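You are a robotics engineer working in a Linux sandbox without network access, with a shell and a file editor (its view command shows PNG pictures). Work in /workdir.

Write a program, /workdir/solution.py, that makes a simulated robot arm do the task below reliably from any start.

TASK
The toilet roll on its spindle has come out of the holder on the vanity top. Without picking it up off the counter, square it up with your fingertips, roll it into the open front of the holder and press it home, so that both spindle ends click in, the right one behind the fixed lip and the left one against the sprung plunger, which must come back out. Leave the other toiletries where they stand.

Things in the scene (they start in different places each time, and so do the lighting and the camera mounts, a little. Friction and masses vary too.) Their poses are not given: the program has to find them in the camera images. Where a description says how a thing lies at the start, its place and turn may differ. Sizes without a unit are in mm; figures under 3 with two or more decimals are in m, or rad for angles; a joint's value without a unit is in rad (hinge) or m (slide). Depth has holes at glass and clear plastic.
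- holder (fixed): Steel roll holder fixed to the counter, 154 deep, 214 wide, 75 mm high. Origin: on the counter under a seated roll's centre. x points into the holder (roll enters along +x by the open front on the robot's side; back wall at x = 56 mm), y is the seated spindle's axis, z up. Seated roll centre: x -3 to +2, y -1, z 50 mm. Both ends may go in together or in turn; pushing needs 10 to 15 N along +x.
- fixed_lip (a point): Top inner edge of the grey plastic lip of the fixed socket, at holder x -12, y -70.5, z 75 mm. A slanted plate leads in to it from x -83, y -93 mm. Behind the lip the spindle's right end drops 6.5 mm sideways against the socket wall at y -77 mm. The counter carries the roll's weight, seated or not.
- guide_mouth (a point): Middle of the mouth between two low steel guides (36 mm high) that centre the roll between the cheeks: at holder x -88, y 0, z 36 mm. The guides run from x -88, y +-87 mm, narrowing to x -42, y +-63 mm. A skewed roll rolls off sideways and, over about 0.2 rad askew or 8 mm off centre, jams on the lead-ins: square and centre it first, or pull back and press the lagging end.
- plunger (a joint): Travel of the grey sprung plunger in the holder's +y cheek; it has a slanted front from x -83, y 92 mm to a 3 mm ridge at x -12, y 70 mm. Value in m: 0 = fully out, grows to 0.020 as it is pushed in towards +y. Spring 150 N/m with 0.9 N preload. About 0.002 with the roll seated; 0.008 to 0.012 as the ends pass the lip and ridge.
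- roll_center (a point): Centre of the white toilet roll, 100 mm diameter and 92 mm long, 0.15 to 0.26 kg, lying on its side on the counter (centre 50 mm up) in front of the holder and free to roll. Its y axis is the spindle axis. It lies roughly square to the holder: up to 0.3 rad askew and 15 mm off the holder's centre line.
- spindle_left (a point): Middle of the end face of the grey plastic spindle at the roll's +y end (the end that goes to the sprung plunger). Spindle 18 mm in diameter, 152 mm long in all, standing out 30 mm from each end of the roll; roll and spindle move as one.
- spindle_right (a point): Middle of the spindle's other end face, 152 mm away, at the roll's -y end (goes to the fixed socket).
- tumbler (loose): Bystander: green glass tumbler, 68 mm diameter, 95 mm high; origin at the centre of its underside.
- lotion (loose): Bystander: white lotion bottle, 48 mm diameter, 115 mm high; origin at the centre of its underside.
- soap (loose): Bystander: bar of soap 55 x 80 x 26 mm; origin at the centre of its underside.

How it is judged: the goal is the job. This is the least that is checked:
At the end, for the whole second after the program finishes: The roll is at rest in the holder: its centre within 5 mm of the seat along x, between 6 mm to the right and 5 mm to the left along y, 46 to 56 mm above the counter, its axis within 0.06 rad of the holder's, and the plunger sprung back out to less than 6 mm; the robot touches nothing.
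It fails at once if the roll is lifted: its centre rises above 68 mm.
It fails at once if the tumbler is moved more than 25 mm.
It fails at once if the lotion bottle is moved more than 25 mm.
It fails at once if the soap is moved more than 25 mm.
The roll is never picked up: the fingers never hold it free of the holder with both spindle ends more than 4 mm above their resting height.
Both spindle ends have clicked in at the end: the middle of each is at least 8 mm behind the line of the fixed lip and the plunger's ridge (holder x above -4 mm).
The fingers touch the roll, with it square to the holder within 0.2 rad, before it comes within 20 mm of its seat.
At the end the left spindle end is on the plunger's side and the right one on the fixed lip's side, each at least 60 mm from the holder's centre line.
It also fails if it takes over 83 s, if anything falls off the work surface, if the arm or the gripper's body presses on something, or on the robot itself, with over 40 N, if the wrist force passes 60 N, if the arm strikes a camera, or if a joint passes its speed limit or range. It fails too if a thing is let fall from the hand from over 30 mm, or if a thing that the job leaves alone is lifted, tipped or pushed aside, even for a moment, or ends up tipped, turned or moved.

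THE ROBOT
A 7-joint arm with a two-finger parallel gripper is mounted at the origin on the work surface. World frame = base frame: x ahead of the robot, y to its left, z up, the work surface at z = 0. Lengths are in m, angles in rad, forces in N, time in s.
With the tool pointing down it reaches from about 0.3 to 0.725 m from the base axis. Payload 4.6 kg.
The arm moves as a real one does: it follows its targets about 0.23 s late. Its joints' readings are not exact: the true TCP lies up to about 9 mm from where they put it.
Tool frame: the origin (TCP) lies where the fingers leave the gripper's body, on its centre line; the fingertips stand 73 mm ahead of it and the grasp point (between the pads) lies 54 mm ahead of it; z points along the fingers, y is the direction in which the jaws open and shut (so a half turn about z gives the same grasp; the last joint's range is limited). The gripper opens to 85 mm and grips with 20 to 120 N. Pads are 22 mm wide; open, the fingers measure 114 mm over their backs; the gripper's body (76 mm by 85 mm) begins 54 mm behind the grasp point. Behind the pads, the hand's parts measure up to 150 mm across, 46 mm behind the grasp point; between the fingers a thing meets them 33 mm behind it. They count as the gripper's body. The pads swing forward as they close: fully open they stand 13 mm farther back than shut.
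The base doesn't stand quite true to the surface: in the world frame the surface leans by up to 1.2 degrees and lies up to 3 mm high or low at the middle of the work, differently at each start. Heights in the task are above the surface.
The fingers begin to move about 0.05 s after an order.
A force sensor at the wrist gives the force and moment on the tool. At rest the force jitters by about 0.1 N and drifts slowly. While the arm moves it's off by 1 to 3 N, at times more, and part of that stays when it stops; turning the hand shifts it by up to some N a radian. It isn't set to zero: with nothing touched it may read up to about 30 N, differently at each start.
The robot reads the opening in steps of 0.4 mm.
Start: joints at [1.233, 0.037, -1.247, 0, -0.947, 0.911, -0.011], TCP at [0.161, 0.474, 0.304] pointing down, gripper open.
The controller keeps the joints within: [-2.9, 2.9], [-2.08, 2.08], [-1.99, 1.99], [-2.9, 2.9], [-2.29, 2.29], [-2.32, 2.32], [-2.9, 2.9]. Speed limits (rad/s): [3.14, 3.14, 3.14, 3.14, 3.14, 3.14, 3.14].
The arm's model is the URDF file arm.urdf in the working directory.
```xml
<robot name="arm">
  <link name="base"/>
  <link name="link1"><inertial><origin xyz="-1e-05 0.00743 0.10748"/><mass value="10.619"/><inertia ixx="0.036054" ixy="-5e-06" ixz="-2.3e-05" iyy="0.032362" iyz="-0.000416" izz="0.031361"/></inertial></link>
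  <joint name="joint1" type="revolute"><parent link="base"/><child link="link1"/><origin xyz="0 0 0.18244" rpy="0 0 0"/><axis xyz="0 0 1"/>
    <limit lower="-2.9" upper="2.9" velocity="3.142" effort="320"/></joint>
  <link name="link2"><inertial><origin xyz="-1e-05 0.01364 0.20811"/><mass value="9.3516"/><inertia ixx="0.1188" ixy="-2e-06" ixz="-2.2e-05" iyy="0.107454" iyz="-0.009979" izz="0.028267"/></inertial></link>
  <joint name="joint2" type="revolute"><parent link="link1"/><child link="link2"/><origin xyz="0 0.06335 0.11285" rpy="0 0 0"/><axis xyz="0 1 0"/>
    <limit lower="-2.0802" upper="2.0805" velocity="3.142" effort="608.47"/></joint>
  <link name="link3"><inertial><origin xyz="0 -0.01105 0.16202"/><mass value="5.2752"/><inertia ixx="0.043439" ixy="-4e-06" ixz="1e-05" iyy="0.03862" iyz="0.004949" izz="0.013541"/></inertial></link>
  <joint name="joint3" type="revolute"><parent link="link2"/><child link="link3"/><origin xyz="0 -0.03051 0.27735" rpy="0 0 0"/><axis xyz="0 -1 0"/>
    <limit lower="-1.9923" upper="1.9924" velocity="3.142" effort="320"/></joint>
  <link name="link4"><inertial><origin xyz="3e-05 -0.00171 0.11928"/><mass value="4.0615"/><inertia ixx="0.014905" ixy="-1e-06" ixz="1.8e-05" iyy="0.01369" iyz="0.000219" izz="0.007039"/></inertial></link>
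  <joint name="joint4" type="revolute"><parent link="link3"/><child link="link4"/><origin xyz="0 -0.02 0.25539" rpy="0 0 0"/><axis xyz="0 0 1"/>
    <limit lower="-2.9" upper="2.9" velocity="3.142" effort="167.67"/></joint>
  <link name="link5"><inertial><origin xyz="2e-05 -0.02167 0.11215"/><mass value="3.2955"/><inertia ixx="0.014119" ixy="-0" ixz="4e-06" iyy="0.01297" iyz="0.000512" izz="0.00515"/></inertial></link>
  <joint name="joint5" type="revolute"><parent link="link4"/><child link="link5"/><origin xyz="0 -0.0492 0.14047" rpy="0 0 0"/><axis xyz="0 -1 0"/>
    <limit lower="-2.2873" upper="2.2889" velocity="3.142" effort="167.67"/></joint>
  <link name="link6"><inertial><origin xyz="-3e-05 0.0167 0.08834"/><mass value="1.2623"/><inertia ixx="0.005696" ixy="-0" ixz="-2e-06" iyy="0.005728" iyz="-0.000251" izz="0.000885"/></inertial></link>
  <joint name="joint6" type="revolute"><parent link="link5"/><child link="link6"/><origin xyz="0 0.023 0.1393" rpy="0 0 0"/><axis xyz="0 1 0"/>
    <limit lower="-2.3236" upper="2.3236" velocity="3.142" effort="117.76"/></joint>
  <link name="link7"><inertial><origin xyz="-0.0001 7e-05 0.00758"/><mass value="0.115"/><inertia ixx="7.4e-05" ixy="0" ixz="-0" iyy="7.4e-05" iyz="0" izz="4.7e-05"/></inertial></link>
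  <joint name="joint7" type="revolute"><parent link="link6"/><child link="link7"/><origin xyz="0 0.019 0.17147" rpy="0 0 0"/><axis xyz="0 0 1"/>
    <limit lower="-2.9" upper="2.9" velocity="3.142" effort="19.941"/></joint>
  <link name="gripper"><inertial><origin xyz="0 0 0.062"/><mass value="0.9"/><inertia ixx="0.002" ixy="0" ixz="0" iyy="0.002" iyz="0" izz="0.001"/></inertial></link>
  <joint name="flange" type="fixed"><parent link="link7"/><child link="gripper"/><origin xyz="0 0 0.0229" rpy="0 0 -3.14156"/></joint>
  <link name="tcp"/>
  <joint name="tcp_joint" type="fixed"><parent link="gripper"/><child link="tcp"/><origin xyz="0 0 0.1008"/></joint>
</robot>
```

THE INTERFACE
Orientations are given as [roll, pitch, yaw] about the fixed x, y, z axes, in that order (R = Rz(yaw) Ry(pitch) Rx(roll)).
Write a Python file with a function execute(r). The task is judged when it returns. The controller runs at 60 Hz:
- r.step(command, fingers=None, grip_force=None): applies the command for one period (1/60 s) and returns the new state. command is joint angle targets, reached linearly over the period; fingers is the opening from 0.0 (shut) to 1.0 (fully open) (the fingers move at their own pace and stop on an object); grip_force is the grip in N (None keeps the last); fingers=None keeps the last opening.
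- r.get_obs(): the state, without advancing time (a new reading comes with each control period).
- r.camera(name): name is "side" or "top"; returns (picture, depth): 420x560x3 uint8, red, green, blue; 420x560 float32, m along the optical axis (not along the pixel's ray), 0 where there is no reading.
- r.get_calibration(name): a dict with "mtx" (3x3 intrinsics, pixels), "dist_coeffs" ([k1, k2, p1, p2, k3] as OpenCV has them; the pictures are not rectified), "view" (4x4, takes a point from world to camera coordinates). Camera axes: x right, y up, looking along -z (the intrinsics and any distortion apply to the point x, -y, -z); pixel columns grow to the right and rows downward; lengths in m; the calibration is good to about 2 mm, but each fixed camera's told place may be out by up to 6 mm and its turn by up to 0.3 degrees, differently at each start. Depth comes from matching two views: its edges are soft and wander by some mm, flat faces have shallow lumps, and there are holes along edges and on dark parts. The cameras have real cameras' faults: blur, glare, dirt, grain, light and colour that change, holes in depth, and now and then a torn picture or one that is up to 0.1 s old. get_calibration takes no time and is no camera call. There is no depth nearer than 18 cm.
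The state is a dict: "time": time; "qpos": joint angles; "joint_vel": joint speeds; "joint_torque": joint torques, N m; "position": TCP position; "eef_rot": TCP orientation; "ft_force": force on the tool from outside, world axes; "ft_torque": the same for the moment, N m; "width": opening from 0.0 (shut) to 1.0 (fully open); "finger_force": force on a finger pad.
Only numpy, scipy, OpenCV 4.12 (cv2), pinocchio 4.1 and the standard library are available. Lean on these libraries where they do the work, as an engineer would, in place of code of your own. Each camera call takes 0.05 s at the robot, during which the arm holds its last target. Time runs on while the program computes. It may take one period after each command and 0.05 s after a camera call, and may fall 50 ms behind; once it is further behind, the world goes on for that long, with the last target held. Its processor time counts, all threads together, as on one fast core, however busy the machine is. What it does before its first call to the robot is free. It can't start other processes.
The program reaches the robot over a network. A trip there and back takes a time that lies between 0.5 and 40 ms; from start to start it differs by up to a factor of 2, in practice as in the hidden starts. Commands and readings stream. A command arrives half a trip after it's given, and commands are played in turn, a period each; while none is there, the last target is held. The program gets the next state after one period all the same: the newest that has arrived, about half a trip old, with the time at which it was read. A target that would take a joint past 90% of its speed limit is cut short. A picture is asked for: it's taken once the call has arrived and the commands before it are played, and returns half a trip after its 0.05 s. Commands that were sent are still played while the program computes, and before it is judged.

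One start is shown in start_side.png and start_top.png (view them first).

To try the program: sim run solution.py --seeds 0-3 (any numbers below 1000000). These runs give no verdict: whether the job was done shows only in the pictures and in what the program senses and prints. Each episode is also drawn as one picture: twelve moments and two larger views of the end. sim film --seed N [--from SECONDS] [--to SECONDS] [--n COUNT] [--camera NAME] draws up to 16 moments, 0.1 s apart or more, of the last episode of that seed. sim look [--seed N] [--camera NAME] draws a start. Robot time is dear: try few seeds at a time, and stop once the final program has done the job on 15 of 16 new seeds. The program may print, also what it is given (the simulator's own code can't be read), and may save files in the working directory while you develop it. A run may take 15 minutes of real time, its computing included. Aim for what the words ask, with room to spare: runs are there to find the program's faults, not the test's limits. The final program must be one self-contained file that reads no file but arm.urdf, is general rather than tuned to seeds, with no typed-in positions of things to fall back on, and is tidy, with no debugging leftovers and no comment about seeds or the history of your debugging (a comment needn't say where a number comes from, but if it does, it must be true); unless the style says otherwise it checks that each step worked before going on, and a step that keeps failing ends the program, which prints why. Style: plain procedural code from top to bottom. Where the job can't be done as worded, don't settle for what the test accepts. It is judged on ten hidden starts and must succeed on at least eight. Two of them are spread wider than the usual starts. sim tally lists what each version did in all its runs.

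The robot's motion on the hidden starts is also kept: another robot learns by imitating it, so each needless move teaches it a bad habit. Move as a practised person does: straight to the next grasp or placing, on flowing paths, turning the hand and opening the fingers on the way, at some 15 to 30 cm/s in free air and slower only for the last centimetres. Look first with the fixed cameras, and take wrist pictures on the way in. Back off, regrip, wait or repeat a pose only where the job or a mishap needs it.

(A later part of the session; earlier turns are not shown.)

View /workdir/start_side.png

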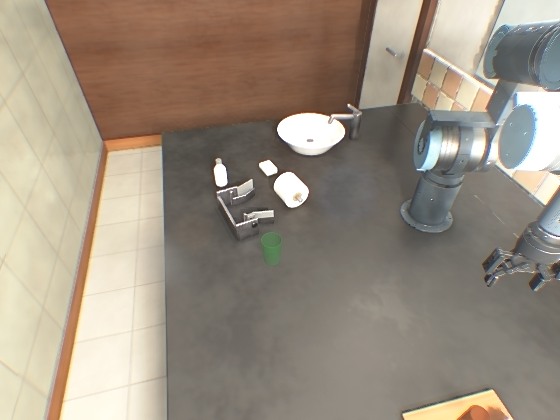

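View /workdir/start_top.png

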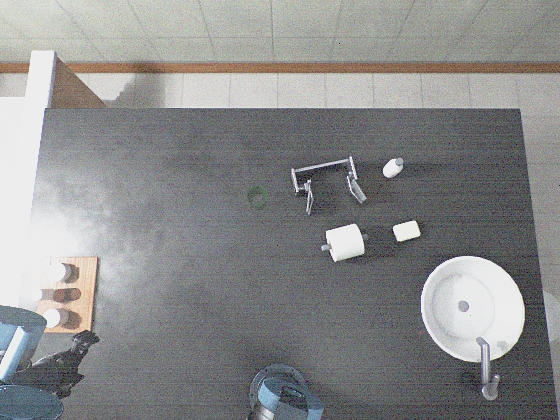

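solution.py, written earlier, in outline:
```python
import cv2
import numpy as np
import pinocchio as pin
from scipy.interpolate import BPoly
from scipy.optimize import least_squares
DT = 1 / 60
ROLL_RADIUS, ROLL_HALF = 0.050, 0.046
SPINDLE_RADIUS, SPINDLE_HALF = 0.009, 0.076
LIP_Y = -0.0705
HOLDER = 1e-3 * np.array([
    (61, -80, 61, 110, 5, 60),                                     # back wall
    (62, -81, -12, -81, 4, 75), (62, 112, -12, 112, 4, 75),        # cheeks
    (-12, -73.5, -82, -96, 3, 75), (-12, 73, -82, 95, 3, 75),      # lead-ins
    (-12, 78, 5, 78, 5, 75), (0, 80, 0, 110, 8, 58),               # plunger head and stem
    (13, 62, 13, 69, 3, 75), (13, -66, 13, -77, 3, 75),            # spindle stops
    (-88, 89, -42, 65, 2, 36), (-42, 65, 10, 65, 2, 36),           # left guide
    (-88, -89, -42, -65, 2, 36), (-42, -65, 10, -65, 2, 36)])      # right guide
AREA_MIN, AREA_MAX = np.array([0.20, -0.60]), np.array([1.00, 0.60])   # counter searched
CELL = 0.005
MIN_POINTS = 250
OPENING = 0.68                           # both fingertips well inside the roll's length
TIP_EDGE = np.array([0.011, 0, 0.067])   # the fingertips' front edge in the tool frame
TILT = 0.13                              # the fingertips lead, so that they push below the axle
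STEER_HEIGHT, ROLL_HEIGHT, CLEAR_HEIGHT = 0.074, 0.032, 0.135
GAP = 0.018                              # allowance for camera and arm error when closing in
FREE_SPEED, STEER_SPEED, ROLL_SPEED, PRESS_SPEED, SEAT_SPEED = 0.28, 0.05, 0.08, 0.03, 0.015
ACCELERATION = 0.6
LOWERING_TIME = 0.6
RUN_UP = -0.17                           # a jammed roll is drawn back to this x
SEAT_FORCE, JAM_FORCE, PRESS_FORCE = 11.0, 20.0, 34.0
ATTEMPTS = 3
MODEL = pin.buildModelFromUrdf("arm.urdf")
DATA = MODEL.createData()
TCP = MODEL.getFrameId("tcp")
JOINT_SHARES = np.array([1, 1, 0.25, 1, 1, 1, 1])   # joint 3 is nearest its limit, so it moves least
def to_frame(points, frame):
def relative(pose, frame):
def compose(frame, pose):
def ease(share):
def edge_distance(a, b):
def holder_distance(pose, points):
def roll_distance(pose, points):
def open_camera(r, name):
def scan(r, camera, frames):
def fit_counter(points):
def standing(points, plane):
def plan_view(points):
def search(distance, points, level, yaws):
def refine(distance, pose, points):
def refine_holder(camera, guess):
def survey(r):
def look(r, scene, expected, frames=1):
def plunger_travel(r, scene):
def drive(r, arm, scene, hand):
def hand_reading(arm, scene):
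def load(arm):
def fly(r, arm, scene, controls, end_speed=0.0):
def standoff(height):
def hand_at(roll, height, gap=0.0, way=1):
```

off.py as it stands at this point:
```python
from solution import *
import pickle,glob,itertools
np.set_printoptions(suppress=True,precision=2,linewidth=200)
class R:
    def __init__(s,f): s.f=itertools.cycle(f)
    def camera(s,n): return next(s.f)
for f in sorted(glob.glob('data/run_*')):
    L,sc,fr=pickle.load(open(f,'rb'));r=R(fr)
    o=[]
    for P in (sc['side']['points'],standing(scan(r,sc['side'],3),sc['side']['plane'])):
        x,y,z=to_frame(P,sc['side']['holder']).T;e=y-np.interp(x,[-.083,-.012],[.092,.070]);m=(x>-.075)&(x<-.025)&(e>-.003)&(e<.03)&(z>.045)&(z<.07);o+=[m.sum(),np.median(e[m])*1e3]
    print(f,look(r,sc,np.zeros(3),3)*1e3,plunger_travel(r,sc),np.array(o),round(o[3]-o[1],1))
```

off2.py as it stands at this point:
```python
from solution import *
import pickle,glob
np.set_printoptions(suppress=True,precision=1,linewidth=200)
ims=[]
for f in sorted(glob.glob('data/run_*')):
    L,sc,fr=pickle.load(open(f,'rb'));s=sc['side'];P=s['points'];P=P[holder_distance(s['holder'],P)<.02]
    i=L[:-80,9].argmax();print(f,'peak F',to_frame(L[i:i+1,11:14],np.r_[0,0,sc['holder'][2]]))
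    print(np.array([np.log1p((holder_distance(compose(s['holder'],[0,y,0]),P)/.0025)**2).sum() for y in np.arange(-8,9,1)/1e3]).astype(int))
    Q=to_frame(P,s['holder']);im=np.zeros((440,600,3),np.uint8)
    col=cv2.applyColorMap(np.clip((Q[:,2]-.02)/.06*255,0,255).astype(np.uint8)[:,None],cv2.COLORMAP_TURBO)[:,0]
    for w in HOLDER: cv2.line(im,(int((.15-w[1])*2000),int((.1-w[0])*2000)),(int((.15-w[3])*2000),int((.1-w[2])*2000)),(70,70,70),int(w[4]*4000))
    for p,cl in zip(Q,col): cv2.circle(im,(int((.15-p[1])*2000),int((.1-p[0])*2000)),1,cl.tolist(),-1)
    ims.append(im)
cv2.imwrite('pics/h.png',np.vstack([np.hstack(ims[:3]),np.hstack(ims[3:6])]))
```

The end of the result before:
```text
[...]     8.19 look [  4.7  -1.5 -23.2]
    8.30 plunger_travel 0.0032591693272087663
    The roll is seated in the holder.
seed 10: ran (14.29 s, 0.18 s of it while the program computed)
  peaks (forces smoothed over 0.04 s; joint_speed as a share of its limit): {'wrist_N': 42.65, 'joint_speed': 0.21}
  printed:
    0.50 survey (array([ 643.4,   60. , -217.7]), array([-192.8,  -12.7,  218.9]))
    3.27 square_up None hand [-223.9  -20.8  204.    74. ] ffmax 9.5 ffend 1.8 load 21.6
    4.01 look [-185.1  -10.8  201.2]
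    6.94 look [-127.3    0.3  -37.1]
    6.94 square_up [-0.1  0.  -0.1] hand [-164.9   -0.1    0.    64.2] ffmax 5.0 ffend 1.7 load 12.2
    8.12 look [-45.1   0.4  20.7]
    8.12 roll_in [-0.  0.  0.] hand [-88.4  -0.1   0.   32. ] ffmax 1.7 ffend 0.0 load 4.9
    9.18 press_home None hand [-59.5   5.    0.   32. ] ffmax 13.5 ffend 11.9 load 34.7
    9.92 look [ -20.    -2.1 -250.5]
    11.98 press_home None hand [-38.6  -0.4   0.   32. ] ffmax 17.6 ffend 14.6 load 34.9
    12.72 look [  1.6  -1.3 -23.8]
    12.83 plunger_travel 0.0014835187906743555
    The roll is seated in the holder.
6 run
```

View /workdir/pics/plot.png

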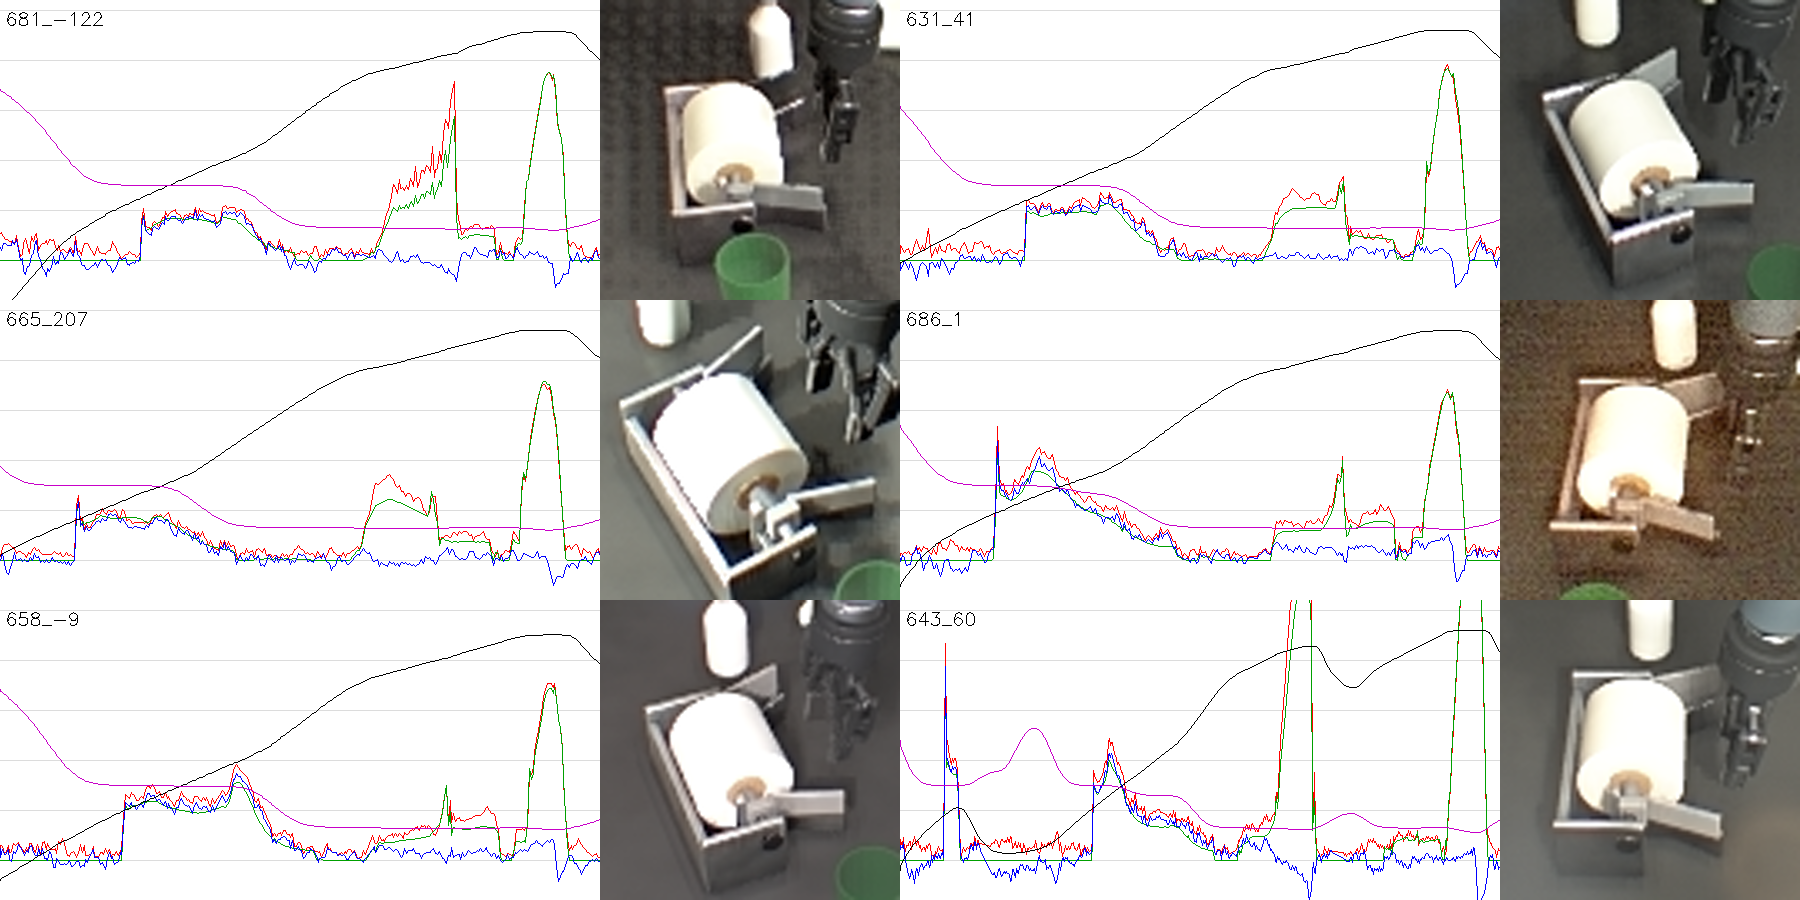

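```bash
cd /workdir; cat > tr.py <<'E'
from solution import *
import pickle,glob,sys
np.set_printoptions(suppress=True,precision=1,linewidth=200)
L,sc,fr=pickle.load(open(f'data/run_{sys.argv[1]}.pkl','rb'))
m=(L[:,0]>float(sys.argv[2]))&(L[:,0]<float(sys.argv[3]));L=L[m][::int(sys.argv[4])]
print(sys.argv[1],'t cmdxy readxyz F ff width');print(np.c_[L[:,0]*10,L[:,1:3]*1e3,L[:,[5,6,8]]*1e3,to_frame(L[:,11:14],np.r_[0,0,sc['holder'][2]]),L[:,10]*2,L[:,14]*85])
E
python tr.py 643_60 8.3 9.45 2; python tr.py 686_1 5.8 6.7 3;  python tr.py 631_41 5.7 6.6 4
cat > hv.py <<'E'
from solution import *
import pickle,glob,itertools
class R:
    def __init__(s,f): s.f=itertools.cycle(f)
    def camera(s,n): return next(s.f)
ims=[]
for f in sorted(glob.glob('data/run_*')):
    L,sc,fr=pickle.load(open(f,'rb'));s=sc['side']
    D=fr[-1][1].ravel();P=(s['origin']+s['rays']*D).T[D>0]
    h=np.r_[L[-1,1:5]];x,y,yaw=compose(sc['holder'],h);tilt=.22 if f[9:12] in('700','702') else .13
    Rm=pin.rpy.rpyToMatrix(np.pi,-tilt,yaw);p=np.array([x,y,h[3]+sc['plane']@[x,y,1]])-Rm@TIP_EDGE
    P[:,2]-=(s['plane']-sc['plane'])@[x,y,1]
    T=(P-p)@Rm;T=T[(np.hypot(T[:,0],T[:,1])<.085)&(T[:,2]<.09)&(T[:,2]>-.3)]
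    im=np.zeros((800,340,3),np.uint8)
    col=cv2.applyColorMap(np.clip((T[:,0]+.05)/.1*255,0,255).astype(np.uint8)[:,None],cv2.COLORMAP_TURBO)[:,0]
    for z in range(0,800,100): cv2.line(im,(0,z),(340,z),(60,60,60))
    cv2.line(im,(170,0),(170,800),(60,60,60))
    for t,c in zip(T,col): cv2.circle(im,(int(170+t[1]*2000),int(600+t[2]*2000)),1,c.tolist(),-1)
    cv2.putText(im,f[9:-4],(5,790),0,.6,(255,255,255));ims.append(im)
cv2.imwrite('pics/h.png',np.vstack([np.hstack(ims[:5]),np.hstack(ims[5:10])]))
E
python hv.py
```

View /workdir/pics/h.png

```text
643_60 t cmdxy readxyz F ff width
[[ 83.1 -82.9   2.1 -89.6   0.1  31.9  -2.1  -1.3   2.6   1.7  57.7]
 [ 83.4 -81.9   2.5 -88.6   0.3  31.9  -2.3  -1.    1.8   1.9  57.7]
 [ 83.8 -80.9   2.9 -87.6   0.6  31.9  -2.5  -0.4   1.5   2.2  57.7]
 [ 84.1 -79.9   3.3 -86.6   0.9  31.9  -3.2  -0.7   1.4   2.3  57.7]
 [ 84.4 -78.9   3.7 -85.6   1.2  31.9  -2.6  -0.9   1.8   2.3  57.7]
 [ 84.8 -77.9   4.1 -84.6   1.6  31.9  -2.6  -1.1   1.5   2.3  57.7]
 [ 85.1 -76.9   4.5 -83.6   1.9  31.9  -2.2  -1.6   1.    2.3  57.7]
 [ 85.4 -75.9   4.9 -82.6   2.3  31.9  -2.9  -1.7   0.9   2.4  57.7]
 [ 85.8 -74.9   5.  -81.6   2.6  31.9  -2.8  -1.7   1.3   2.4  57.7]
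 [ 86.1 -73.9   5.  -80.6   3.   31.9  -3.1  -2.    2.2   2.4  57.7]
 [ 86.4 -72.9   5.  -79.6   3.4  31.9  -3.5  -2.    2.1   2.4  57.7]
 [ 86.8 -71.9   5.  -78.6   3.7  31.9  -3.   -2.    1.4   2.6  57.7]
 [ 87.1 -70.9   5.  -77.5   4.   31.9  -3.5  -1.2   1.    3.   57.7]
 [ 87.4 -69.9   5.  -76.6   4.2  31.9  -4.2  -1.2   0.7   3.5  57.7]
 [ 87.8 -68.9   5.  -75.7   4.4  31.9  -4.5  -0.4   0.5   4.   57.7]
 [ 88.1 -67.9   5.  -74.8   4.6  31.8  -6.   -0.4  -0.1   5.4  57.7]
 [ 88.4 -66.9   5.  -74.    4.8  31.7  -5.8   2.    0.3   5.2  57.7]
 [ 88.8 -65.9   5.  -73.1   5.1  31.7  -8.8   4.4   0.1   8.1  57.7]
 [ 89.1 -64.9   5.  -72.4   5.4  31.6 -11.5   6.7  -0.2  10.6  57.7]
 [ 89.4 -63.9   5.  -71.9   5.8  31.4 -13.2   8.4  -0.2  12.6  57.7]
 [ 89.8 -63.    5.  -71.3   6.1  31.2 -14.9  10.5  -0.2  14.8  57.7]
 [ 90.1 -62.3   5.  -70.8   6.4  31.  -17.1  13.2  -0.2  17.1  57.7]
 [ 90.4 -61.6   5.  -70.3   6.8  30.9 -18.8  15.4  -0.8  19.4  57.7]
 [ 90.8 -61.    5.  -69.7   7.1  30.7 -20.5  17.3  -0.9  21.5  57.7]
 [ 91.1 -60.5   5.  -69.2   7.4  30.5 -22.3  19.4  -0.8  23.6  57.7]
 [ 91.4 -60.    5.  -68.7   7.8  30.4 -23.5  22.1  -0.7  25.2  57.7]
 [ 91.8 -59.5   5.  -68.1   8.1  30.3 -25.3  23.7  -1.3  27.   57.7]
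 [ 92.1 -60.    5.  -67.6   8.5  30.2 -26.6  25.4  -1.4  28.4  57.7]
 [ 92.4 -61.2   5.  -67.2   8.8  30.1 -26.7  27.3  -1.5  27.9  57.7]
 [ 92.8 -63.    5.  -66.5   9.3  30.2 -25.9  30.6  -2.1  29.   57.7]
 [ 93.1 -65.5   5.  -66.    9.7  30.3 -27.5  28.6  -2.2  30.5  57.7]
 [ 93.4 -68.6   5.  -66.    9.7  30.3 -25.8  28.7  -2.1  29.   57.7]
 [ 93.8 -72.4   5.  -66.    9.7  30.4 -23.5  29.2  -4.   27.1  57.7]
 [ 94.1 -76.7   5.  -66.2   9.8  30.7 -19.7  26.1  -3.   22.7  57.7]
 [ 94.4 -81.7   5.  -66.1   9.3  31.3  -4.4   1.8  -0.2   4.5  57.7]]
686_1 t cmdxy readxyz F ff width
[[ 58.2 -83.1   2.3 -89.6   0.3  31.9  -3.   -1.6   1.7   2.4  57.7]
 [ 58.7 -81.6   2.9 -88.5   0.6  31.8  -3.1  -1.    1.1   2.8  57.7]
 [ 59.2 -80.1   3.5 -87.    1.1  31.8  -3.3  -1.3   1.    2.8  57.7]
 [ 59.7 -78.6   4.1 -85.5   1.6  31.8  -3.   -1.4   0.8   2.9  57.7]
 [ 60.2 -77.1   4.7 -83.9   2.2  31.9  -3.   -1.3   1.5   2.9  57.7]
 [ 60.7 -75.6   5.3 -82.4   2.7  31.9  -2.9  -1.5   0.9   2.9  57.7]
 [ 61.2 -74.1   5.4 -80.9   3.2  31.9  -3.3  -2.    0.7   2.9  57.7]
 [ 61.7 -72.6   5.4 -79.3   3.8  31.9  -3.2  -2.1   0.6   2.9  57.7]
 [ 62.2 -71.1   5.4 -77.8   4.2  31.9  -2.9  -1.8   1.3   3.1  57.7]
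 [ 62.7 -69.6   5.4 -76.3   4.6  31.9  -4.1  -1.5   1.3   3.9  57.7]
 [ 63.2 -68.1   5.4 -75.    4.9  31.8  -5.7  -0.4   1.    5.4  57.7]
 [ 63.7 -66.6   5.4 -73.8   5.2  31.7  -8.    2.4   0.8   7.6  57.7]
 [ 64.2 -65.1   5.4 -72.7   5.6  31.5  -5.1   2.1  -0.2   5.1  57.7]
 [ 64.7 -63.6   5.4 -70.6   5.8  31.7  -3.9  -0.1   1.2   3.6  57.7]
 [ 65.2 -62.1   5.4 -68.7   5.9  32.   -3.2   0.7   1.4   3.1  57.7]
 [ 65.7 -60.6   5.4 -67.1   5.9  32.1  -3.7   1.6   1.4   3.4  57.7]
 [ 66.2 -59.1   5.4 -65.7   5.8  32.1  -4.2   2.    1.3   3.7  57.7]
 [ 66.7 -57.6   5.4 -64.2   5.8  32.   -3.9   2.1   1.3   3.8  57.7]]
631_41 t cmdxy readxyz F ff width
[[ 57.2 -83.    0.4 -89.3   0.1  32.   -2.5   2.7   0.6   2.8  57.7]
 [ 57.8 -81.    1.2 -87.8   0.4  31.7  -3.9   3.9   0.4   4.3  57.7]
 [ 58.5 -79.    2.  -86.3   0.8  31.5  -4.9   4.3   0.6   5.   57.7]
 [ 59.2 -77.    2.8 -84.5   1.4  31.4  -5.2   4.2   0.8   5.2  57.7]
 [ 59.8 -75.    3.6 -82.6   2.   31.4  -4.7   3.6   0.2   5.2  57.7]
 [ 60.5 -73.    4.4 -80.7   2.6  31.4  -5.8   3.2   0.1   5.3  57.7]
 [ 61.2 -71.    5.2 -78.7   3.3  31.4  -4.9   3.2   0.4   5.3  57.7]
 [ 61.8 -69.    5.9 -76.7   4.   31.4  -4.9   3.1   0.3   5.2  57.7]
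 [ 62.5 -67.    5.9 -74.7   4.6  31.4  -5.2   2.6   0.3   5.2  57.7]
 [ 63.2 -65.    5.9 -73.1   5.3  31.3  -7.2   4.1  -0.1   7.9  57.7]
 [ 63.8 -63.    5.9 -70.4   5.5  31.6  -2.    2.5   1.1   2.7  57.7]
 [ 64.5 -61.    5.9 -67.7   5.6  31.9  -1.9   1.6   1.1   2.4  57.7]
 [ 65.2 -59.    5.9 -65.7   5.7  32.   -1.8   0.5   1.1   2.3  57.7]
 [ 65.8 -57.    5.9 -63.6   5.7  32.   -1.9   0.9   0.6   2.2  57.7]]
```

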